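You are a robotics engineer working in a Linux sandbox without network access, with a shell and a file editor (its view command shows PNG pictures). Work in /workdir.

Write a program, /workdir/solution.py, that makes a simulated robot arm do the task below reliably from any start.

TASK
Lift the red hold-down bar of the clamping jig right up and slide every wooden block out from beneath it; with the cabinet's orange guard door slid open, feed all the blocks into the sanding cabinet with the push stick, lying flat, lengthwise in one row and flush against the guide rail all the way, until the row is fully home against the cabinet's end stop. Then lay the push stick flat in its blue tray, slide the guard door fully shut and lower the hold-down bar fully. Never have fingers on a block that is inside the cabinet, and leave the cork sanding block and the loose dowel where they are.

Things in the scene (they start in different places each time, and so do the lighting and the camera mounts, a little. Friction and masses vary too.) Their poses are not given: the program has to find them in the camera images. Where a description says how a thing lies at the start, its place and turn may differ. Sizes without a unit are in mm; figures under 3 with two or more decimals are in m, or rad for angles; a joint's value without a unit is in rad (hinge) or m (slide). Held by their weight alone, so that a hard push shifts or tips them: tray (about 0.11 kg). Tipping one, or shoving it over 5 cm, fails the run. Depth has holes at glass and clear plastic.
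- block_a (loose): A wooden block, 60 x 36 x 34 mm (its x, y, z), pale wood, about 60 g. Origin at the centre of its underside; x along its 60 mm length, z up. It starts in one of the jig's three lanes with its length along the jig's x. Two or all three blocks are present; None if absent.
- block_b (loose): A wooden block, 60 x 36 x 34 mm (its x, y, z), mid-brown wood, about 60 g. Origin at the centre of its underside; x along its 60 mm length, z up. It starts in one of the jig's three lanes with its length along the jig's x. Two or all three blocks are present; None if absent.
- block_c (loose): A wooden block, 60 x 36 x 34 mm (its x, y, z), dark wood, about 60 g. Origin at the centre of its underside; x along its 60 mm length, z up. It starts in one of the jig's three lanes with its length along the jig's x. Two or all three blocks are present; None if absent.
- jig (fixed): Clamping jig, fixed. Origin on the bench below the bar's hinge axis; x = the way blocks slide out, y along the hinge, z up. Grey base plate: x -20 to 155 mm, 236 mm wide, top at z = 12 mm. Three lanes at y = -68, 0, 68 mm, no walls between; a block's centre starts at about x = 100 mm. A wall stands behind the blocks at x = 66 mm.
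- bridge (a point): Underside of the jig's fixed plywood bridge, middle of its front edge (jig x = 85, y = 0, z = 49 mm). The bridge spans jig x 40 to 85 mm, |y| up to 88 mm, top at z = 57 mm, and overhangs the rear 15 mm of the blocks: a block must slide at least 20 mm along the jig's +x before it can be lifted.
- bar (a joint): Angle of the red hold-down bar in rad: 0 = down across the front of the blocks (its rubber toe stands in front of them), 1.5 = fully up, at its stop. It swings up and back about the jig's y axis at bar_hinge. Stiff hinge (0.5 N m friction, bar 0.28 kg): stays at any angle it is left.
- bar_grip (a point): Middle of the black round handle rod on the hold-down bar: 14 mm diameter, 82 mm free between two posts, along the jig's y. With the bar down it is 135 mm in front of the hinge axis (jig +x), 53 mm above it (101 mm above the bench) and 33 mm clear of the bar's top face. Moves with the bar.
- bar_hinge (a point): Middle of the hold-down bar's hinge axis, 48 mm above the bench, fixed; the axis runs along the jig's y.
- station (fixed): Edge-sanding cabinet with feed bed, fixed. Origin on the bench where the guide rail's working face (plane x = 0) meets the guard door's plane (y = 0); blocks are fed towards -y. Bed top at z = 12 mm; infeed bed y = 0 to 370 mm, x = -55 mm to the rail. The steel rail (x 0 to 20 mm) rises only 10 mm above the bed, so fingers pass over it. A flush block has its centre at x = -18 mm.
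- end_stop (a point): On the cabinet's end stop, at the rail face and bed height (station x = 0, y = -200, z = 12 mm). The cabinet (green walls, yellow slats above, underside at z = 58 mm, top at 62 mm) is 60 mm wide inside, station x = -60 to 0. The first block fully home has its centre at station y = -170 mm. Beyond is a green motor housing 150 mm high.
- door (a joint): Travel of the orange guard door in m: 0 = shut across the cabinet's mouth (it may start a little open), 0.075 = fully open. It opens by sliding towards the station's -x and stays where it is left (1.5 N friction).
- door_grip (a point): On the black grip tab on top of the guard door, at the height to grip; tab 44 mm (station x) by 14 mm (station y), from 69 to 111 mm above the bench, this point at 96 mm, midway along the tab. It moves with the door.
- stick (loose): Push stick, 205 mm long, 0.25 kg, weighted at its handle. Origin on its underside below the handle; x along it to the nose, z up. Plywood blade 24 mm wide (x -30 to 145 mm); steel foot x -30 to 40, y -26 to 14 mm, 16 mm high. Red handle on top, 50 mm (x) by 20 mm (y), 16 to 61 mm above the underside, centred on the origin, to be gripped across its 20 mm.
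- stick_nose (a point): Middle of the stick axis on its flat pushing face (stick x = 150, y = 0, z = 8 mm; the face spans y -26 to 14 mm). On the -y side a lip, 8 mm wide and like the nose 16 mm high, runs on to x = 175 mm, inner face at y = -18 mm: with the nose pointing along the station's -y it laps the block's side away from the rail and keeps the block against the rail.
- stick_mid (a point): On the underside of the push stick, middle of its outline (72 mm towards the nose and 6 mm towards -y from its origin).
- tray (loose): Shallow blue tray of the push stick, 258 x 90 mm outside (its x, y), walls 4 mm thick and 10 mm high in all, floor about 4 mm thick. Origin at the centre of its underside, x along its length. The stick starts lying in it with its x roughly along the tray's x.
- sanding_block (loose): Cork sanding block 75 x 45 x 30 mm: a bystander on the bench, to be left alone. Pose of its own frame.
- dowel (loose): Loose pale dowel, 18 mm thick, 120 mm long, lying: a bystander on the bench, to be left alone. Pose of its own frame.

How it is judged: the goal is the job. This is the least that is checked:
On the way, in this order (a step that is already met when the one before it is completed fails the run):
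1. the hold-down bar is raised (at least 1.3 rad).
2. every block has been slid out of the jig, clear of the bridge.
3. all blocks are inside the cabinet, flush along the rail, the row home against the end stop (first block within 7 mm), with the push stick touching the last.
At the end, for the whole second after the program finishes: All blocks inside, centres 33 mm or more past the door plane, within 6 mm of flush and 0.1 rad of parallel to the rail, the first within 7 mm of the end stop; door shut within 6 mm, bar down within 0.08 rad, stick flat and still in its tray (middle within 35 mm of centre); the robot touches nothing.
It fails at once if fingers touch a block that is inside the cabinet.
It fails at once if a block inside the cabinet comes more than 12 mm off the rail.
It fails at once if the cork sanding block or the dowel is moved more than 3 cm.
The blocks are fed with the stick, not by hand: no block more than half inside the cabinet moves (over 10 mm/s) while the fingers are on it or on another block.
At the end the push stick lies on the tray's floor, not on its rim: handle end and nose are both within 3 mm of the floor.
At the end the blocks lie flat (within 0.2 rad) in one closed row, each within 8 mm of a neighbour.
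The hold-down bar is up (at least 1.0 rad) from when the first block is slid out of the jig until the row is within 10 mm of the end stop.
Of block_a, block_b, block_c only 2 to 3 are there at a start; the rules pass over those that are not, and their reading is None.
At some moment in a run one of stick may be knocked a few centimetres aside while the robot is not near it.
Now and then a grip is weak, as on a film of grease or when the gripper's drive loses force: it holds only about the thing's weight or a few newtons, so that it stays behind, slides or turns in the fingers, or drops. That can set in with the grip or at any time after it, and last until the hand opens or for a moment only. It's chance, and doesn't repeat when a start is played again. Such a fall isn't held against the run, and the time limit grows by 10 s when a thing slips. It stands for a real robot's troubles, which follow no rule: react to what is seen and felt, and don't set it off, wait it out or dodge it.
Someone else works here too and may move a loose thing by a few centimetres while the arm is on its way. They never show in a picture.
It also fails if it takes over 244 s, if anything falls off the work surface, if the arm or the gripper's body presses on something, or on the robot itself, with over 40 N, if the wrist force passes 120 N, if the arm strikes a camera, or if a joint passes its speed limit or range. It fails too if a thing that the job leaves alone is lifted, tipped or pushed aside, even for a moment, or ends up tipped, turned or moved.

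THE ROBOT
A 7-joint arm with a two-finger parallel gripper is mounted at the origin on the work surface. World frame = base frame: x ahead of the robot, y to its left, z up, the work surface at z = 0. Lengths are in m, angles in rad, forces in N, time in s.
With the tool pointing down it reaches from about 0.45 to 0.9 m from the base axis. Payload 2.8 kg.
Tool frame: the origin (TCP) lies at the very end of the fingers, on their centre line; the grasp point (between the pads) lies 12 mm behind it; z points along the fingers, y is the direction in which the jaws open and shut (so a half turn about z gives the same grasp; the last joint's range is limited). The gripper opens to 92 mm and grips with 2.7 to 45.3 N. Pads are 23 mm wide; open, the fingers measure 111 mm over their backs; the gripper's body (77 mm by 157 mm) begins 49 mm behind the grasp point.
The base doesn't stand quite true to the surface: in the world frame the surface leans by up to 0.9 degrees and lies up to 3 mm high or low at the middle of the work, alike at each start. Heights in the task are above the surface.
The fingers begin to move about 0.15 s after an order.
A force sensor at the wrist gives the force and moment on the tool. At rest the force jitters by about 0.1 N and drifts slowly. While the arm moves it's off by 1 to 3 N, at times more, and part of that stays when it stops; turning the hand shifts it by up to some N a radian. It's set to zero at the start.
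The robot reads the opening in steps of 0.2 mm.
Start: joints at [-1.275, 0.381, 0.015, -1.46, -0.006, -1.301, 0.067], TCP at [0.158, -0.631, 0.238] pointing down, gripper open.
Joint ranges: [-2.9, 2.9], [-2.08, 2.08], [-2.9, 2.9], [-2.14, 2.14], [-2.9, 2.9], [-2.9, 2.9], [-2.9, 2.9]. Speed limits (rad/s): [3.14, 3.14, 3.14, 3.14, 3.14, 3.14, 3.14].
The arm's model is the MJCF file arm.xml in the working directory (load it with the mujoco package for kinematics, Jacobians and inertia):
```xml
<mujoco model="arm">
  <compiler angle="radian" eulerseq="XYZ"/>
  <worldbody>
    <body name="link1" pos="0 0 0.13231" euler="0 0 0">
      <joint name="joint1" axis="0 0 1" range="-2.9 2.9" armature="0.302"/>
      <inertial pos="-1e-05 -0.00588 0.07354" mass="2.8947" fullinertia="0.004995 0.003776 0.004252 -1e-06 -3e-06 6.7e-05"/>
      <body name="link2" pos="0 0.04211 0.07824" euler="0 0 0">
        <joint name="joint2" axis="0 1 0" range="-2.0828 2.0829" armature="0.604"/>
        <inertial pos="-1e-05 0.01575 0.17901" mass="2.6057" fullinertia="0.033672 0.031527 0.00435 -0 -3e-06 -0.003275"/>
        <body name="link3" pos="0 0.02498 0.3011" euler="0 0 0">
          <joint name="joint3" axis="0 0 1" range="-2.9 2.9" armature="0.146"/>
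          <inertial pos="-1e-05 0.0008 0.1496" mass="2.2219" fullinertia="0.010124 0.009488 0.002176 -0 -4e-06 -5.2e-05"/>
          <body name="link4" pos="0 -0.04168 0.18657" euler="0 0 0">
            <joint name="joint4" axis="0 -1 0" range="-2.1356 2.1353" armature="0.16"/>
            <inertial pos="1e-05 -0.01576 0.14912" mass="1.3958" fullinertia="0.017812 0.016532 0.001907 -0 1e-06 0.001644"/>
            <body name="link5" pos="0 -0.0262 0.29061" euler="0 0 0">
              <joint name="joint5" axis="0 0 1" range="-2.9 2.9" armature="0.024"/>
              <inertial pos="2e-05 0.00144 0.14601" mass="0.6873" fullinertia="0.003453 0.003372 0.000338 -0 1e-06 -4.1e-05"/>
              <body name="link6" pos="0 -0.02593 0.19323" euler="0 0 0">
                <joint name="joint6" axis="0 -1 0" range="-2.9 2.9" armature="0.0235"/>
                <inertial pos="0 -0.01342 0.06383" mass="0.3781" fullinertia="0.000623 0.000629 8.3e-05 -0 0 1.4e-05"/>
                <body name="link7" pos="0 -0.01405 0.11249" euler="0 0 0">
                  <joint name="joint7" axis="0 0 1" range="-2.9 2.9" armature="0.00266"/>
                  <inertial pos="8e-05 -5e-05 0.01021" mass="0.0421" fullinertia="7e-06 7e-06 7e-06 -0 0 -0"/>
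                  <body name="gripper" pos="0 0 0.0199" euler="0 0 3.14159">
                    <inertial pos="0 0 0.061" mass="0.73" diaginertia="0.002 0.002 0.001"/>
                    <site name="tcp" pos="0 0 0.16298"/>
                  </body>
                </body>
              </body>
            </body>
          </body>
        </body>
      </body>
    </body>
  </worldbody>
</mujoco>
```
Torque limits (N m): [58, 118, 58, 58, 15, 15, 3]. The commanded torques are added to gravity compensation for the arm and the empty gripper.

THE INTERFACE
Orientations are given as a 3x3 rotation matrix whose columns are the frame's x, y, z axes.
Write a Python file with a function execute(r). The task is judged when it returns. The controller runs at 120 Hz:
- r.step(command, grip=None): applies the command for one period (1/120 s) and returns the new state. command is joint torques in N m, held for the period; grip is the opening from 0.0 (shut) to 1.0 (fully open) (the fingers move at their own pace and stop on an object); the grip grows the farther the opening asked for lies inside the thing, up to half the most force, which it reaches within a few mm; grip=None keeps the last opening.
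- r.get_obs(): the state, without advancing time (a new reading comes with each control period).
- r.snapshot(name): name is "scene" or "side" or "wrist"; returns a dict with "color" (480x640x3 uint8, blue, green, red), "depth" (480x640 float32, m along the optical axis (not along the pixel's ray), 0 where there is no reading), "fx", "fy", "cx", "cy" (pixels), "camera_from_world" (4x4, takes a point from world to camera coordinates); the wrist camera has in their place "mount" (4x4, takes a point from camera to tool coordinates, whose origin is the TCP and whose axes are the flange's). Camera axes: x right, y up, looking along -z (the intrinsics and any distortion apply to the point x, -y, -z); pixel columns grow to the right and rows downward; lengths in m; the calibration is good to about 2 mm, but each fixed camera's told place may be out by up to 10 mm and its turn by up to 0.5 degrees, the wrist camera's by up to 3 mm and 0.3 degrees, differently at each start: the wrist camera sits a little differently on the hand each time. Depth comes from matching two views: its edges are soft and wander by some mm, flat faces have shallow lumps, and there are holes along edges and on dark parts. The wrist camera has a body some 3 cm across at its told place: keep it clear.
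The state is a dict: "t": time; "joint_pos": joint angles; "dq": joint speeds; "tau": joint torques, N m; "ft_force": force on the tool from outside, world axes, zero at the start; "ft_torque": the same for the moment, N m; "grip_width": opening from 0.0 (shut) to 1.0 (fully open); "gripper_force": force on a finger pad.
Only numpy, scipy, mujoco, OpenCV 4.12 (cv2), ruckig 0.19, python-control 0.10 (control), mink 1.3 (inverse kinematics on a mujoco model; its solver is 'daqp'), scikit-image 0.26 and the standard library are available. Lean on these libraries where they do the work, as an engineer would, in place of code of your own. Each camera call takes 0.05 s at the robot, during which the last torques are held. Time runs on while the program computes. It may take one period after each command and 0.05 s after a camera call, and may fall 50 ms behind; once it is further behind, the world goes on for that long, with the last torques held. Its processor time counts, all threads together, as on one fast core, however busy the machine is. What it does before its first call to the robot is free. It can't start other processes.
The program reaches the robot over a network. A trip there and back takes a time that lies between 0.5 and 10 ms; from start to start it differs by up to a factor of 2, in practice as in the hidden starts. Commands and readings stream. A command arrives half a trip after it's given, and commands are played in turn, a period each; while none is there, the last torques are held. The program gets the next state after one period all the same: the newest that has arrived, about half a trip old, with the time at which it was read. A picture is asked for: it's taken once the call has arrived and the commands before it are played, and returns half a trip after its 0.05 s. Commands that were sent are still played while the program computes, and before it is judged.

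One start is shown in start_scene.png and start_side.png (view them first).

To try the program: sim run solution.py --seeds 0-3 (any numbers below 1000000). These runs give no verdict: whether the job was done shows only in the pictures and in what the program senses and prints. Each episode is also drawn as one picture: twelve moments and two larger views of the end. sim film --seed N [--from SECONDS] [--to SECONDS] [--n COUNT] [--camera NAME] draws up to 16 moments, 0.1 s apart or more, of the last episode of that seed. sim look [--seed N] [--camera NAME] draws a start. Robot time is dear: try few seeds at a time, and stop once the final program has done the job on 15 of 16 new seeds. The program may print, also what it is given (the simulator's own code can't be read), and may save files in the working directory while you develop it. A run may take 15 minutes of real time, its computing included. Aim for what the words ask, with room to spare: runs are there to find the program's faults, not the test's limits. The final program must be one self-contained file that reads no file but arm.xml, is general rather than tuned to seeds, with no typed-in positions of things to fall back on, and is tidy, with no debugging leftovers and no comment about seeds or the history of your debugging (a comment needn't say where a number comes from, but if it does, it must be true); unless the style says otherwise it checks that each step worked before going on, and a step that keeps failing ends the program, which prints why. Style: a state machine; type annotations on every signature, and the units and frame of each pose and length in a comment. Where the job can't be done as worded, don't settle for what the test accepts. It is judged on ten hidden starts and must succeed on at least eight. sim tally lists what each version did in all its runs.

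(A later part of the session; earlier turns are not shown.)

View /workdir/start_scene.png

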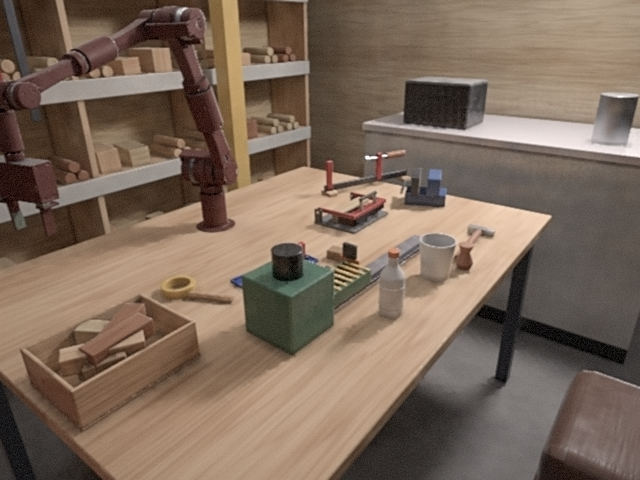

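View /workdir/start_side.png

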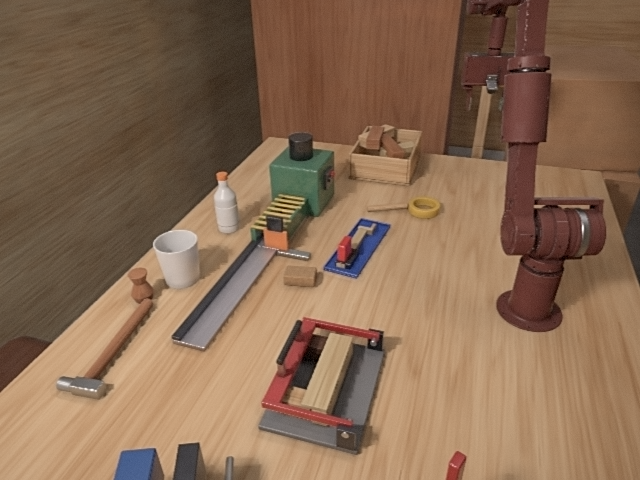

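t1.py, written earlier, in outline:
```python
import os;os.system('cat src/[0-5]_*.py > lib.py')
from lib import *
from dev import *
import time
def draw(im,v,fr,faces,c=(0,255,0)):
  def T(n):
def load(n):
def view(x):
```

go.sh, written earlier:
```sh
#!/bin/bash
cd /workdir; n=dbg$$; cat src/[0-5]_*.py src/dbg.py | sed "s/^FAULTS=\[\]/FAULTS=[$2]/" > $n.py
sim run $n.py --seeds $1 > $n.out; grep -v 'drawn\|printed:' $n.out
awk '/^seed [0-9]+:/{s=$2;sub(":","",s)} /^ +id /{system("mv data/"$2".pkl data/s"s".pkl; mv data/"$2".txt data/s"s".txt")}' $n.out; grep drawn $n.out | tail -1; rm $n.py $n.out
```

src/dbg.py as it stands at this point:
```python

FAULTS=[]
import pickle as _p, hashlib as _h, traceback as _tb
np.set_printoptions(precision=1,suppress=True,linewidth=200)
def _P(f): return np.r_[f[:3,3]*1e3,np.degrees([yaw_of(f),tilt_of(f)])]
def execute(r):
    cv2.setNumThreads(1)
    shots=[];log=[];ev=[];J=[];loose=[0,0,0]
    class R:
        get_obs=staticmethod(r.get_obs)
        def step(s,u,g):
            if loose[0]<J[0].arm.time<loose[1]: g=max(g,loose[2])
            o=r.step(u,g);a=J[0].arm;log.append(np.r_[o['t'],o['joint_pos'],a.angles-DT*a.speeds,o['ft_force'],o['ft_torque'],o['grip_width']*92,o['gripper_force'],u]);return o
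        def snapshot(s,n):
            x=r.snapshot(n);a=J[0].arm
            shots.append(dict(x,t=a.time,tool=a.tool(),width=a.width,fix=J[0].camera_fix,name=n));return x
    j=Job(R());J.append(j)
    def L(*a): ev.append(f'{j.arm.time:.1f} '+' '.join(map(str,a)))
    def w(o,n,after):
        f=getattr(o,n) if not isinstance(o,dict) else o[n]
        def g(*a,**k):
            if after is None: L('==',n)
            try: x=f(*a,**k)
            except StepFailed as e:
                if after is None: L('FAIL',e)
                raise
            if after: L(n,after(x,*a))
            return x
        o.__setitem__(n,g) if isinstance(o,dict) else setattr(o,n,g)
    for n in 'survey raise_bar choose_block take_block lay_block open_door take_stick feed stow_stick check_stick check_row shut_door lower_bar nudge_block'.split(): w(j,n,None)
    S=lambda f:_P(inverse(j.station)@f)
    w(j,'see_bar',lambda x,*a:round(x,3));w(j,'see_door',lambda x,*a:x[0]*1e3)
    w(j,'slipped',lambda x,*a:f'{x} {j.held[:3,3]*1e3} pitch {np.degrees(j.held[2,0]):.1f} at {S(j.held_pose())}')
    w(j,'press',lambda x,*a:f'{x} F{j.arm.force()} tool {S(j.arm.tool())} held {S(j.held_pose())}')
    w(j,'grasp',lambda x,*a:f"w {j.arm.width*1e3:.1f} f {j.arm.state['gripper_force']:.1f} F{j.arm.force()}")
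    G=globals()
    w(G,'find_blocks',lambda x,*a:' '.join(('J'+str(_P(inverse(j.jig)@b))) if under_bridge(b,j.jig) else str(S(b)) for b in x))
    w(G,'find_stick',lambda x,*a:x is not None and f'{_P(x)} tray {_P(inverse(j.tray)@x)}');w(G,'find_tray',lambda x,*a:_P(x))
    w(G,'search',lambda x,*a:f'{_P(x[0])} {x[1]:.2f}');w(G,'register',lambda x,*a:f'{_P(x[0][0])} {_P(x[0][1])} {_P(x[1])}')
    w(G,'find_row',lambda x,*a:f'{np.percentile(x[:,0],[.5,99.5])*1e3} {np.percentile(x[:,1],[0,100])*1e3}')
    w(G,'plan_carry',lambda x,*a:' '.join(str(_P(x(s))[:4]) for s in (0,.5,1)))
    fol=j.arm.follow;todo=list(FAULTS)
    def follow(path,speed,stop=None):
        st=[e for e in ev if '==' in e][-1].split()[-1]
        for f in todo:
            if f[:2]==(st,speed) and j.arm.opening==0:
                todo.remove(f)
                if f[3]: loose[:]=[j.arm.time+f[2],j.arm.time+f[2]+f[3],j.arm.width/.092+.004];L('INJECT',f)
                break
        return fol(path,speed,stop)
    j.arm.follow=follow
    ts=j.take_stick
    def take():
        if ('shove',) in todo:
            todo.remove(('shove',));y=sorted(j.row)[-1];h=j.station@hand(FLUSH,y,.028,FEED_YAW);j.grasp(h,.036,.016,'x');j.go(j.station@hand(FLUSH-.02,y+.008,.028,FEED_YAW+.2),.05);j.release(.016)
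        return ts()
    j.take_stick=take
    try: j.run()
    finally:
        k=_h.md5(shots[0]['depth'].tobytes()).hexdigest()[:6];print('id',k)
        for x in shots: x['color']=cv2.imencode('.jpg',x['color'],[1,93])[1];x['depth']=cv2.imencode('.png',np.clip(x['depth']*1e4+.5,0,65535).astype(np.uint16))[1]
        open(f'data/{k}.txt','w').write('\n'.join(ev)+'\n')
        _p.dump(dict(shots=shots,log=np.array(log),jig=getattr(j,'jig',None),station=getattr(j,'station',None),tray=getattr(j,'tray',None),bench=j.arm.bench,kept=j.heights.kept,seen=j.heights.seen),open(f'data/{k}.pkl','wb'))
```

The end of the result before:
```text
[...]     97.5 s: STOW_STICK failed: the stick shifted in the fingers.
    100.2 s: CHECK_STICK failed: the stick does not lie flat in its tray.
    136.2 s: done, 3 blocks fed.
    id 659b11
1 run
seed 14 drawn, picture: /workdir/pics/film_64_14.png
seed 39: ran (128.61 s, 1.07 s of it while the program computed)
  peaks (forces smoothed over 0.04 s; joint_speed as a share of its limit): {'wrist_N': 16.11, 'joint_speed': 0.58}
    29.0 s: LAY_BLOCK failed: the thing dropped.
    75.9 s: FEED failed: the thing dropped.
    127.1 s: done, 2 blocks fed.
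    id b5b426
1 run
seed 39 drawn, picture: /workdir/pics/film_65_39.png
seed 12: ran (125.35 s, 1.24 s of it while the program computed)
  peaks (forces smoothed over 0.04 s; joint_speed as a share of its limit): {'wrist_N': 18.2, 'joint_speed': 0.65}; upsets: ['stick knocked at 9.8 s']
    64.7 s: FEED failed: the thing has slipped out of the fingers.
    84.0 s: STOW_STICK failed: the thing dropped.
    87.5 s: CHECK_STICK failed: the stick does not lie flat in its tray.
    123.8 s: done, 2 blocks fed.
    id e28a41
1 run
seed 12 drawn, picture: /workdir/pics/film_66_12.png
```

```bash
cd /workdir; sed -i 's|j.arm.width/.092+.004\]|j.arm.width/.092+(f[4] if len(f)>4 else .004)]|' src/dbg.py
./go.sh 29 "('raise_bar',.09,.5,4,.85),('lower_bar',.09,1.5,3,.5)" > a1 2>&1 &
./go.sh 34 "('raise_bar',.09,.1,4),('lower_bar',.09,.5,3,.5)" > a2 2>&1 &
python -c "
from t1 import *
for n in (23,12,42):
  l=load(n)['log'];v=abs(np.diff(l[:,1:8],axis=0)/np.diff(l[:,0])[:,None]);print(v.max(0),l[v.argmax(0),0],abs(l[:,1:8]).max(0))"
cat src/5_job.py; wait; cat a1 a2; grep -h see_bar data/s29.txt data/s34.txt
```

```text
[1.4846 0.946  0.9223 0.5349 1.4798 0.4515 2.3302] [  1.2167  77.6667   1.125  120.875  118.9417  89.1    120.4167] [1.9929 0.8254 1.2377 2.077  0.9074 1.2983 2.04  ]
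[1.4538 0.5594 0.9059 0.6509 0.7499 0.4736 2.0631] [ 1.2417  7.4     1.1667  7.375  98.5667 68.8167 99.5167] [1.2765 0.8521 1.0568 1.9718 0.9342 1.4489 2.2463]
[1.4732 0.7082 0.9176 0.6105 0.8734 0.6306 2.1692] [  1.225  125.4667   1.125   84.575  125.4667  45.3667 103.175 ] [1.6961 0.7944 1.2128 2.0754 0.9018 1.3052 1.8895]
# ---------------------------------------------------------------- the job

class State(enum.Enum):
    SURVEY = enum.auto()
    RAISE_BAR = enum.auto()
    CHOOSE_BLOCK = enum.auto()
    TAKE_BLOCK = enum.auto()
    LAY_BLOCK = enum.auto()
    OPEN_DOOR = enum.auto()
    TAKE_STICK = enum.auto()
    FEED = enum.auto()
    STOW_STICK = enum.auto()
    CHECK_ROW = enum.auto()
    SHUT_DOOR = enum.auto()
    LOWER_BAR = enum.auto()
    CHECK_STICK = enum.auto()
    DONE = enum.auto()


MOST_FAILURES = 4           # of one state in a row
MOST_VISITS = 14            # of one state in all
BUMP = 25.0                 # N, ends a move that should touch nothing
BLOCK_GRIP = 0.016          # m, block z of the TCP: the fingers pass over the rail
# Grips on the stick's handle: tool pose (stick frame) and thickness gripped (m). The
# later ones, end to end, are for when the gripper's body has no room beside the handle.
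STICK_GRIPS = [(hand(0.004, 0.0, 0.028), HANDLE.y1 - HANDLE.y0)] + [
    (hand(0.0, -0.02 * lean * side, 0.028, side * np.pi / 2, lean), HANDLE.x1 - HANDLE.x0)
    for side in (1, -1) for lean in (0.0, -0.15)]
MOST_TWIST = 2.7            # rad, of the wrist
STICK_FLOOR = 0.038         # m, bench z: the carried stick clears the cork block wherever that is
FIRST_SLOT, SLOT_PITCH = 0.056, 0.064   # m, station y: where blocks are laid, well outside the cabinet
FEED_YAW = -np.pi / 2       # rad, station frame: x along the feed
LOOK_HEIGHT = 0.235         # m, bench z of the TCP for a wide view, above the raised bar


def viewpoint(frame: Pose, x: float, y: float, height: float, yaw: float = 0.0) -> Pose:
    """Tool pose (bench) at a height (m) and yaw (rad) in a frame (bench), from which the wrist
    camera has the place x, y (m, that frame) in free view ahead of the fingers."""
    return frame @ pose(x, y, height, yaw) @ hand(0.0, 0.02, 0.0)


class Job:
    """The state machine. Each state's method does its step, checks it and names the next state."""

    jig: Pose               # bench
    station: Pose           # bench
    tray: Pose              # bench, x taken roughly along the feed
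    stick: Pose             # bench, where it was last seen or felt
    block: Pose             # bench, likewise, of the block being moved
    mount: Pose             # of the wrist camera, tool frame
    heights: HeightMap

    def __init__(self, robot: Any) -> None:
        self.robot = robot
        self.arm = Arm(robot)
        self.camera_fix = np.eye(4)     # true pose of the wrist camera in its told frame
        self.held = np.eye(4)           # pose of the held thing in the tool frame
        self.thickness = 0.0            # m, tool y, of the held thing
        self.bar = 0.0                  # rad, as last seen or felt
        self.count = 0                  # blocks in this job
        self.row: list[float] = []      # m, station y of the blocks that lie ready at the rail
        self.row_rear = 0.0             # m, station y of the row's rear face
        self.row_view: View | None = None       # of the checked row, until it is pushed
        self.row_home = False
        self.closed_up = False

    def run(self) -> None:
        # state: (its step, the state from which to try again)
        steps: dict[State, tuple[Callable[[], State], State]] = {
            State.SURVEY: (self.survey, State.SURVEY),
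            State.RAISE_BAR: (self.raise_bar, State.RAISE_BAR),
            State.CHOOSE_BLOCK: (self.choose_block, State.CHOOSE_BLOCK),
            State.TAKE_BLOCK: (self.take_block, State.CHOOSE_BLOCK),
            State.LAY_BLOCK: (self.lay_block, State.CHOOSE_BLOCK),
            State.OPEN_DOOR: (self.open_door, State.OPEN_DOOR),
            State.TAKE_STICK: (self.take_stick, State.TAKE_STICK),
            State.FEED: (self.feed, State.TAKE_STICK),
            State.STOW_STICK: (self.stow_stick, State.CHECK_STICK),
            State.CHECK_STICK: (self.check_stick, State.TAKE_STICK),
            State.CHECK_ROW: (self.check_row, State.TAKE_STICK),
            State.SHUT_DOOR: (self.shut_door, State.SHUT_DOOR),
            State.LOWER_BAR: (self.lower_bar, State.LOWER_BAR),
        }
        failures: Counter[State] = Counter()
        visits: Counter[State] = Counter()
        state = State.SURVEY
        while state is not State.DONE:
            step, retry = steps[state]
            visits[state] += 1
            if visits[state] > MOST_VISITS:
                print(f"Giving up: the job keeps coming back to {state.name}.")
                return
            try:
                following = step()
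                failures[state] = 0
            except StepFailed as why:
                print(f"{self.arm.time:.1f} s: {state.name} failed: {why}.")
                self.back_off()
                failures[state] += 1
                if failures[state] >= MOST_FAILURES:
                    print(f"Giving up: {state.name} failed {MOST_FAILURES} times in a row.")
                    return
                following = retry
            state = following
        self.arm.rest()
        print(f"{self.arm.time:.1f} s: done, {self.count} blocks fed.")

    # ---- skills

    def picture(self) -> View:
        """A wrist view with the arm at rest."""
        self.arm.hold(0.2)
        self.arm.rest()
        tool, opening = self.arm.tool(), self.arm.width
        shot = self.robot.snapshot("wrist")
        self.mount = shot["mount"] @ self.camera_fix
        view = View(shot, tool @ self.mount)
        view.hide_hand(tool, opening)
        return view

    def overview(self) -> View:
        """A view of the whole bench from the side camera."""
        self.arm.rest()
        shot = self.robot.snapshot("side")
        view = View(shot, inverse(shot["camera_from_world"] @ self.arm.bench))
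        view.shift(inverse(view.surface(0.004)))
        return view

    def look(self, tool: Pose) -> View:
        """A wrist view from a tool pose (bench), with the hand empty."""
        self.travel(tool, JAW_SPAN)
        view = self.picture()
        self.heights.update(view)
        return view

    def go(self, tool: Pose, speed: float = 0.35, limit: float = BUMP) -> None:
        """Move straight to a tool pose (bench) at up to speed (m/s), meeting less than limit (N)."""
        if np.abs(tool - self.arm.target).max() > 1e-4:
            self.arm.tare()
            if self.arm.move(tool, speed, lambda: np.linalg.norm(self.arm.force()) > limit):
                raise StepFailed("the hand met something on its way")

    def travel(self, tool: Pose, opening: float) -> None:
        """Take the empty hand over everything to a tool pose (bench), with an opening (m)."""
        start = self.arm.target
        lookup = self.heights.lowest(apply(attitude_of(tool), hand_points(JAW_SPAN, 0.02)), 0.020)
        cruise = lookup(np.linspace(place_of(start), place_of(tool), 50)).max() + 0.025     # m, bench z
        self.go(shifted(start, max(cruise - start[2, 3], 0) * Z))
        self.arm.opening = opening
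        self.go(shifted(tool, max(cruise - tool[2, 3], 0) * Z))
        if abs(self.arm.width - opening) > 0.002:
            self.arm.grip(opening)
        self.go(tool)

    def press(self, tool: Pose, force: float, speed: float = 0.015) -> bool:
        """Move slowly (m/s) towards a tool pose (bench); True if a force (N) against it came first."""
        way = tool[:3, 3] - self.arm.target[:3, 3]
        way /= np.linalg.norm(way)
        self.arm.hold(0.1)
        self.arm.tare()
        if self.arm.move(tool, speed, lambda: -self.arm.force() @ way > force):
            return True
        self.arm.hold(0.15)
        return False

    def grasp(self, tool: Pose, thickness: float, spare: float, name: str) -> None:
        """Come down to a tool pose (bench), open by spare (m) more than a thickness (m), and grip."""
        self.travel(shifted(tool, 0.05 * Z), thickness + spare)
        self.go(tool, 0.08, 10.0)
        self.thickness = thickness
        if abs(self.arm.grip(0.0) - thickness) > 0.004:
            raise StepFailed(f"the fingers did not close on the {name}")

    def release(self, spare: float) -> None:
        """Open by spare (m) and rise clear of the thing."""
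        self.arm.relax()
        self.arm.grip(min(self.arm.width + spare, JAW_SPAN))
        self.arm.move(shifted(self.arm.target, 0.05 * Z))

    def back_off(self) -> None:
        """After a failed step: let go of whatever is in the hand and rise."""
        self.arm.hold(0.2)
        if self.arm.opening < JAW_SPAN or self.arm.target[2, 3] < HOUSING.top:
            self.release(0.016)

    def cramped(self, tool: Pose) -> float:
        """How far (m) the gripper's body at a tool pose (bench) would reach down into things."""
        points = hand_points(0.0, 0.004)
        return self.heights.overlap(tool, points[points[:, 2] < 0], 0.004)

    def lost(self) -> bool:
        """Whether the held thing has left the fingers."""
        return self.arm.width < self.thickness - 0.006

    def held_pose(self) -> Pose:
        """Pose (bench) of the held thing."""
        return self.arm.tool() @ self.held

    def holding_at(self, thing: Pose) -> Pose:
        """The tool pose (bench) that puts the held thing at a pose (bench)."""
        return thing @ inverse(self.held)

    def slipped(self, faces: Sequence[Face]) -> bool:
        """See how the held thing sits in the fingers now; True if it has shifted."""
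        view = self.picture()
        tool = view.camera @ inverse(self.mount)
        for pitch in (0.0, -0.15, 0.15, -0.3, 0.3, -0.45):      # rad, about the jaws' axis
            thing, share = fit_loose(view, tool @ turn(pitch * Y) @ self.held, faces)
            if share > 0.85:
                break
        if share <= 0.85 or self.lost():
            raise StepFailed("the thing has slipped out of the fingers")
        return self.reseat(tool, thing)

    def reseat(self, tool: Pose, thing: Pose) -> bool:
        """Note how a thing (bench) sits in the hand at a pose (bench); True if that is a marked change.
        The jaws leave it only to slide in their plane and to turn about their axis."""
        change = inverse(tool) @ thing @ inverse(self.held)     # tool frame
        x, z, pitch = change[0, 3], change[2, 3], np.arctan2(-change[2, 0], change[0, 0])
        self.held = pose(x, 0.0, z) @ turn(pitch * Y) @ self.held
        return bool(np.hypot(x, z) > 0.005 or abs(pitch) > 0.06)

    def carry(self, goal: Pose, faces: Sequence[Face], outline: Face, floor: float) -> bool:
        """Carry the held thing, no lower than floor (m, bench z), to above a pose (bench).
        True if it shifted in the fingers on the way."""
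        start = self.held_pose()
        self.arm.rest()
        path = plan_carry(self.heights, self.holding_at(levelled(start)), self.holding_at(goal),
                          apply(self.held, outline.grid(0.016) * [1, 1, 0]), floor)
        self.go(path(0.0), 0.15)
        if self.slipped(faces):
            self.press(self.holding_at(start), 5.0, 0.04)
            raise StepFailed("the thing shifted in the fingers as it was lifted")
        self.arm.tare()
        if self.arm.follow(path, 0.22, lambda: self.lost() or np.linalg.norm(self.arm.force()) > BUMP):
            raise StepFailed("the thing dropped" if self.lost() else "the thing struck something")
        return self.slipped(faces)

    # ---- finding the things

    def survey(self) -> State:
        """Find everything roughly with a fixed camera, then exactly with the wrist camera."""
        overview = self.overview()
        self.heights = HeightMap(overview)
        jig = search_bench("jig", shape_evidence(overview, 0.008), JIG + [CROSSBAR], 0.35)
        station = search_bench("station", shape_evidence(overview, 0.008), STATION + [HOUSING], 0.35)
        tray = search_bench("tray", tray_evidence(overview, 0.013), [TRAY], 0.08)
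        self.tray = tray @ pose(yaw=np.pi * (tray[:3, 0] @ station[:3, 1] > 0))
        x, y, z = apply(inverse(self.tray), overview.points.reshape(-1, 3)).T
        handle = x[np.argmax(np.where((abs(x) < TRAY.x1) & (abs(y) < TRAY.y1), z, 0))]      # m, tray x
        self.stick = self.tray @ pose(yaw=np.pi * (handle > 0)) @ pose(*-STICK_MID)

        views = []
        for tool in (viewpoint(station, -0.12, 0.04, LOOK_HEIGHT, FEED_YAW),
                     viewpoint(station, -0.04, 0.28, 0.20, FEED_YAW),
                     viewpoint(station, -0.04, 0.20, 0.20),
                     viewpoint(jig, 0.06, 0.0, LOOK_HEIGHT),
                     viewpoint(jig, 0.10, -0.02, LOOK_HEIGHT, np.pi / 2)):
            self.travel(tool, JAW_SPAN)
            views.append(self.picture())
        bench, lean_fix = level_views(views)
        self.arm.set_bench(bench)
        self.camera_fix = self.camera_fix @ lean_fix
        yaws = np.radians(np.arange(-4, 4.1, 1))
        station, _ = search(shape_evidence(views[2], 0.004), STATION, station, 0.05, 0.004, yaws)
        jig, _ = search(shape_evidence(views[3], 0.004), JIG + [CROSSBAR], jig, 0.04, 0.003, 2 * yaws)
        (self.jig, self.station), place_fix = register(views, [jig, station], [JIG, STATION])
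        self.camera_fix = self.camera_fix @ place_fix
        for view in views:
            self.heights.update(view)
        self.heights.add(self.jig, JIG)
        self.heights.add(self.station, STATION + [CABINET, HOUSING])
        return State.RAISE_BAR

    # ---- the hold-down bar

    def see_bar(self) -> float:
        """Look at the bar; returns its angle (rad)."""
        self.travel(viewpoint(self.jig, 0.04 + 0.06 * np.cos(self.bar), -0.02, LOOK_HEIGHT, np.pi / 2), JAW_SPAN)
        angle = find_bar_angle(self.picture(), self.jig)
        self.map_bar(angle)
        return angle

    def map_bar(self, angle: float) -> None:
        """Note the bar's angle (rad), and enter the bar in the height map."""
        self.bar = angle
        x, _, z = rod_at(angle)
        front = 0.150 * np.cos(angle) + 0.036 * np.sin(angle)       # m, jig x of the toe
        self.heights.remove(self.jig, Face(-0.06, 0.16, -0.11, 0.11, 0.0))
        self.heights.add(self.jig, JIG + [Face(min(x, 0) - 0.01, front, CROSSBAR.y0, CROSSBAR.y1, z + 0.012)])

    def swing_bar(self, goal: float) -> None:
        """Swing the bar against its stop at an angle (rad). The round rod turns in the fingers."""
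        start = self.see_bar()
        if abs(start - goal) < 0.03:
            return
        sense = np.sign(goal - start)
< truncated lines 301-387 >
...pply(inverse(self.station) @ self.block, BLOCK[0].corners()).T     # m, station frame
        if y.min() < 0.0 and CABINET.x0 < x.mean() < CABINET.x1:
            raise StepFailed("a block lies askew in the cabinet's mouth, where fingers must not go")
        in_jig = under_bridge(self.block, self.jig)
        self.heights.remove(self.block, BLOCK[0])

        def awkwardness(option: tuple[Pose, float]) -> float:
            block, along = option       # bench; m, block x
            tool = block @ hand(along, 0.0, BLOCK_GRIP)
            overlap = self.heights.overlap(tool, hand_points(BLOCK_WIDTH + 0.016, 0.004), 0.0)
            return 100 * overlap + 10 * abs(along - 0.004) + 0.1 * abs(wrist_twist(tool))

        along = 0.004
        if not in_jig:
            ends = [block for block in (self.block, self.block @ pose(yaw=np.pi)) if abs(wrist_twist(block)) < 2.2]
            self.block, along = min(itertools.product(ends, (0.004, -0.006, 0.012, -0.018, 0.020)), key=awkwardness)
        self.grasp(self.block @ hand(along, 0.0, BLOCK_GRIP), BLOCK_WIDTH, 0.016, "block")
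        self.held = inverse(hand(along, 0.0, BLOCK_GRIP))
        if in_jig:
            lane = (inverse(self.jig) @ self.block)[1, 3]       # m, jig y
            self.go(self.holding_at(self.jig @ pose(0.135, lane, DECK + 0.0005)), 0.08)
            if self.slipped(BLOCK) or under_bridge(self.held_pose(), self.jig):
                raise StepFailed("the block stayed behind in the jig")
        return State.LAY_BLOCK

    def lay_block(self) -> State:
        """Lay the block on the bed against the rail, in the free place nearest the cabinet. Where
        something tall stands close beyond the rail, lay it short of the rail and nudge it there."""
        slot = min(y for y in [FIRST_SLOT] + [y + SLOT_PITCH for y in self.row]     # m, station y
                   if all(abs(y - other) > SLOT_PITCH - 0.002 for other in self.row))

        def at(gap: float, lift: float) -> Pose:
            """The block's pose (bench) a gap (m) off the rail and lift (m) above the bed."""
            return self.station @ pose(FLUSH - gap, slot, DECK + lift, FEED_YAW)

        short = min((0.0, 0.010, 0.018, 0.024),     # m, station -x
                    key=lambda gap: self.cramped(self.holding_at(at(gap - 0.002, 0.0))))
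        try:
            self.carry(at(max(short, 0.016), 0.0) @ pose(x=-0.012), BLOCK, BLOCK[0], DECK + 0.010)
            self.go(self.holding_at(at(max(short, 0.004), 0.003)), 0.06, 12.0)
            if not short:
                self.press(self.holding_at(at(-0.002, 0.003)), 3.0, 0.012)
                self.arm.relax()
            self.press(shifted(self.arm.target, -0.004 * Z), 4.0)
        finally:
            self.block = self.held_pose()
        self.release(0.016)
        if short:
            self.nudge_block(slot, short)
        return State.CHOOSE_BLOCK

    def nudge_block(self, slot: float, gap: float) -> None:
        """With shut fingertips, push the block at a station y (m) across a gap (m) to the rail."""
        def beside(off: float, lift: float) -> Pose:
            """Tool pose (bench), leant from the rail, at a block that is off (m) it; lift (m) above the bed."""
            middle = self.station @ pose(-BLOCK_WIDTH - 0.007 - off, slot, DECK + lift)
            return middle @ turn(-0.12 * Y) @ hand(0.0, 0.0, 0.0, FEED_YAW)

        self.arm.opening = 0.0
        self.go(beside(gap + 0.008, 0.050))
        self.go(beside(gap + 0.008, 0.008), 0.08, 10.0)
        self.press(beside(-0.004, 0.008), 3.5, 0.02)
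        self.arm.relax()
        self.go(beside(0.008, 0.012))
        self.go(beside(0.008, 0.065))

    # ---- the guard door

    def see_door(self) -> tuple[Array, View]:
        """Middle of the door's tab (m, station x and y), and the view, which shows the row too."""
        view = self.look(viewpoint(self.station, -0.08, -0.05 if self.row_home else 0.07, 0.19))
        tab = find_tab(view, self.station)
        self.heights.remove(self.station, Face(TAB_SHUT - DOOR_TRAVEL - 0.025, 0.0, -0.01, 0.01, 0.0))
        self.heights.add(self.station @ pose(*tab), [TAB, DOOR])
        return tab, view

    def slide_door(self, goal: float) -> View:
        """Slide the door against its stop at a travel (m); returns the view that checked it."""
        end = TAB_SHUT - goal       # m, station x
        (x, y), view = self.see_door()
        if abs(x - end) > 0.003:
            sense = np.sign(end - x)
            self.grasp(self.station @ hand(x, y, 0.084), TAB.y1 - TAB.y0, 0.024, "door's tab")
            self.go(self.station @ hand(end - 0.004 * sense, y, 0.084), 0.08, 15.0)
            self.press(self.station @ hand(end + 0.004 * sense, y, 0.084), 6.0)
            self.release(0.024)
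            (x, y), view = self.see_door()
        if abs(x - end) > 0.003:
            raise StepFailed(f"the door stands {1000 * (TAB_SHUT - x):.0f} mm open")
        return view

    def open_door(self) -> State:
        self.sort_blocks(self.slide_door(DOOR_TRAVEL))
        if len(self.row) < self.count:
            self.sort_blocks(self.look_at_bed())
        if len(self.row) < self.count:
            return State.CHOOSE_BLOCK
        self.row_rear = max(self.row) + BLOCK_LENGTH / 2
        self.row_view = self.overview()
        return State.TAKE_STICK

    def shut_door(self) -> State:
        self.slide_door(0.0)
        return State.LOWER_BAR

    # ---- the push stick

    def see_stick(self) -> None:
        """Find the stick near where it was last, and the tray if that is in the same view."""
        near = pose(*self.stick[:2, 3], yaw=yaw_of(self.stick))
        x, y, _ = apply(inverse(self.station) @ near, STICK_MID)
        for tool in (near @ hand(0.02, 0.02, 0.18, lean=-0.2), viewpoint(self.station, x, y, LOOK_HEIGHT)):
            view = self.look(tool)
            stick = find_stick(view)
            if stick is not None:
                self.stick = stick
                if np.linalg.norm(apply(inverse(self.tray) @ stick, STICK_MID)) < 0.09:     # m
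                    self.tray = find_tray(view, self.tray)
                return
        raise StepFailed("the push stick is not to be seen upright")

    def in_lane(self) -> bool:
        """Whether the stick lies along the rail, ready to push."""
        local = inverse(self.station) @ self.stick
        x, _, z = apply(local, NOSE * X)
        return bool(abs(x - FLUSH + 0.006) < 0.014 and abs(z - DECK) < 0.012
                    and abs(wrap(yaw_of(local) - FEED_YAW)) < 0.2)

    def in_lane_at(self, nose: float, gap: float, lift: float = 0.002) -> Pose:
        """The stick's pose (bench) with its nose at a station y (m), its lip a gap (m) off
        the side of a flush block, and lift (m) above the bed."""
        return self.station @ pose(FLUSH - gap, nose + NOSE[0], DECK + lift, FEED_YAW)

    def in_tray(self, back: float = 0.0, lift: float = 0.0) -> Pose:
        """The stick's pose (bench), back (m, tray -x) from the tray's middle and lift (m) above its floor."""
        return self.tray @ pose(-back, 0.0, TRAY_FLOOR + lift) @ pose(*-STICK_MID)

    def take_stick(self) -> State:
        """Grip the stick so that the hand has room both here and when laying it in the tray."""
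        self.see_stick()
        self.heights.remove(self.stick, STICK_OUTLINE)
        places = [self.stick, self.in_tray()]
        lane = [] if self.row_home else [self.in_lane_at(nose, -0.002) for nose in np.linspace(
            END_STOP + self.count * BLOCK_LENGTH, self.row_rear + 0.04, 8)]

        def within_twist(grip: Pose, sticks: Sequence[Pose]) -> bool:
            return all(abs(wrist_twist(stick @ grip)) < MOST_TWIST for stick in sticks)

        def awkwardness(option: tuple[Pose, float]) -> tuple[bool, float]:
            grip = option[0]
            return not within_twist(grip, places), max(self.cramped(stick @ grip) for stick in places + lane)

        grip, thickness = min(STICK_GRIPS, key=awkwardness)
        self.grasp(self.stick @ grip, thickness, 0.022, "stick's handle")
        self.held = inverse(grip)
        self.reseat(self.arm.tool(), self.stick)
        # If the wrist cannot turn far enough to feed, the stick is turned round in the tray first.
        return State.FEED if lane and within_twist(grip, lane) else State.STOW_STICK

    def slide_stick(self, stick: Pose, speed: float, limit: float) -> None:
        """Move the held stick to a pose (bench) at up to speed (m/s), meeting less than limit (N)."""
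        self.arm.tare()
        if self.arm.move(self.holding_at(stick), speed,
                         lambda: self.lost() or np.linalg.norm(self.arm.force()) > limit):
            raise StepFailed("the stick slipped out" if self.lost() else "the stick is stuck")

    def row_moved(self) -> bool:
        """Whether part of the waiting row, which the wrist camera cannot see from behind it, has gone."""
        if self.row_view is None:
            return False
        x, y, z = cv2.split(cv2.transform(self.row_view.points, inverse(self.station)[:3]))
        tops = (abs(x - FLUSH) < 0.03) & (y > 0.03) & (y < self.row_rear + 0.02) & (abs(z - 0.046) < 0.01)
        gone = tops & (self.overview().points[..., 2] < z - 0.018)
        return bool(gone.sum() > 0.12 * tops.sum() / self.count)

    def feed(self) -> State:
        """Lap the last block with the stick's lip and push the row home."""
        home = END_STOP + self.count * BLOCK_LENGTH     # m, station y of the nose
        try:
            if not self.in_lane():
                behind = max(self.row_rear, 0.04) + 0.008       # m, station y
                shift = self.carry(self.in_lane_at(behind + 0.032, 0.010), STICK, STICK_OUTLINE, STICK_FLOOR)
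                if self.row_moved():
                    print(f"{self.arm.time:.1f} s: a block has been moved; the row must be laid again.")
                    self.row = []
                    return State.STOW_STICK
                self.slide_stick(self.in_lane_at(behind, 0.008, 0.004), 0.08, 12.0)
                if shift:
                    self.press(shifted(self.arm.target, -0.006 * Z), 4.0)
                    raise StepFailed("the stick shifted in the fingers")
            lapped = max(self.row_rear, home + 0.012)
            if self.nose() > lapped + 0.012:
                self.slide_stick(self.in_lane_at(self.nose(), 0.007), 0.05, 12.0)
                self.slide_stick(self.in_lane_at(lapped + 0.006, 0.007), 0.08, 12.0)
            self.slide_stick(self.in_lane_at(self.nose(), 0.0), 0.03, 12.0)
            self.row_rear, self.row_view = min(self.row_rear, self.nose()), None
            self.slide_stick(self.in_lane_at(home + 0.006, 0.0), 0.06, 15.0)
            self.press(self.holding_at(self.in_lane_at(home - 0.008, 0.0)), 7.0, 0.012)
            self.arm.relax()
            shift = self.slipped(STICK)
        finally:
            self.stick = self.held_pose()
        self.row_rear = self.nose()
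        if abs(self.row_rear - home) > 0.004:
            raise StepFailed(f"the row stopped {1000 * (self.row_rear - home):.0f} mm short of home")
        self.row_home = True
        self.heights.remove(self.station, STATION[0])
        if shift:
            raise StepFailed("the stick shifted in the fingers")
        return State.STOW_STICK

    def nose(self) -> float:
        """Station y (m) of the held stick's nose."""
        return float(apply(inverse(self.station) @ self.held_pose(), NOSE)[1])

    def stow_stick(self) -> State:
        """Draw the stick out of the cabinet and lay it in the middle of its tray."""
        try:
            if self.in_lane() and self.nose() < 0.06:
                self.slide_stick(self.in_lane_at(self.nose() + 0.003, 0.004), 0.03, BUMP)
                self.slide_stick(self.in_lane_at(0.07, 0.006), 0.15, 15.0)
                if self.slipped(STICK):
                    raise StepFailed("the stick shifted in the fingers")
            self.carry(self.in_tray(0.045), STICK, STICK_OUTLINE, STICK_FLOOR)
            self.tray = find_tray(self.picture(), self.tray)
            self.slide_stick(self.in_tray(0.0, 0.025), 0.12, 12.0)
            self.slide_stick(self.in_tray(0.0, 0.004), 0.06, 8.0)
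            self.press(self.holding_at(self.in_tray(0.0, -0.003)), 4.0)
        finally:
            self.stick = self.held_pose()
        self.release(0.026)
        return State.CHECK_STICK

    def check_stick(self) -> State:
        """See that the stick lies on the tray's floor, near its middle."""
        self.see_stick()
        local = inverse(self.tray) @ self.stick
        ends = apply(local, [[STICK_OUTLINE.x0, 0, 0], [STICK_OUTLINE.x1, 0, 0]])   # m, tray frame
        corners = apply(local, STICK_OUTLINE.corners())                             # m, tray frame
        if (abs(ends[:, 2] - TRAY_FLOOR).max() > 0.0025 or (abs(corners[:, :2]) > [TRAY.x1, TRAY.y1]).any()
                or np.linalg.norm(apply(local, STICK_MID)[:2]) > 0.025):
            raise StepFailed("the stick does not lie flat in its tray")
        if not self.row_home:
            return State.TAKE_STICK if self.row else State.CHOOSE_BLOCK
        return State.DONE if self.closed_up else State.CHECK_ROW

    def check_row(self) -> State:
        """See through the slats that the row lies home and along the rail."""
        x, y, _ = find_row(self.see_door()[1], self.station).T
        self.row_rear = float(y.max())
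        if self.row_rear > END_STOP + self.count * BLOCK_LENGTH + 0.004 or np.percentile(x, 0.5) < -BLOCK_WIDTH - 0.004:
            self.row_home = False
            raise StepFailed("the row does not lie home along the rail")
        return State.SHUT_DOOR


def execute(r: Any) -> None:
    cv2.setNumThreads(1)
    Job(r).run()
seed 29: ran (126.37 s, 1.04 s of it while the program computed)
  peaks (forces smoothed over 0.04 s; joint_speed as a share of its limit): {'wrist_N': 17.49, 'joint_speed': 0.66}; upsets: ['stick knocked at 45.1 s']
    19.6 s: RAISE_BAR failed: the bar stands at 0.32 rad.
    114.0 s: LOWER_BAR failed: the bar stands at 0.33 rad.
    124.8 s: done, 2 blocks fed.
    id c9b864
1 run
seed 29 drawn, picture: /workdir/pics/film_68_29.png
seed 34: ran (149.97 s, 1.06 s of it while the program computed)
  peaks (forces smoothed over 0.04 s; joint_speed as a share of its limit): {'wrist_N': 16.91, 'joint_speed': 0.57}
    19.6 s: RAISE_BAR failed: the bar stands at 0.13 rad.
    53.4 s: LAY_BLOCK failed: the thing shifted in the fingers as it was lifted.
    137.7 s: LOWER_BAR failed: the bar stands at 0.28 rad.
    148.5 s: done, 3 blocks fed.
    id 4be772
1 run
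seed 34 drawn, picture: /workdir/pics/film_67_34.png
11.0 see_bar 0.016
19.6 see_bar 0.32
20.7 see_bar 0.32
28.9 see_bar 1.504
105.0 see_bar 1.508
114.0 see_bar 0.328
114.8 see_bar 0.328
121.8 see_bar 0.0
10.9 see_bar 0.024
19.6 see_bar 0.128
20.8 see_bar 0.128
29.3 see_bar 1.504
128.8 see_bar 1.504
137.7 see_bar 0.28
138.4 see_bar 0.28
145.3 see_bar 0.0
```

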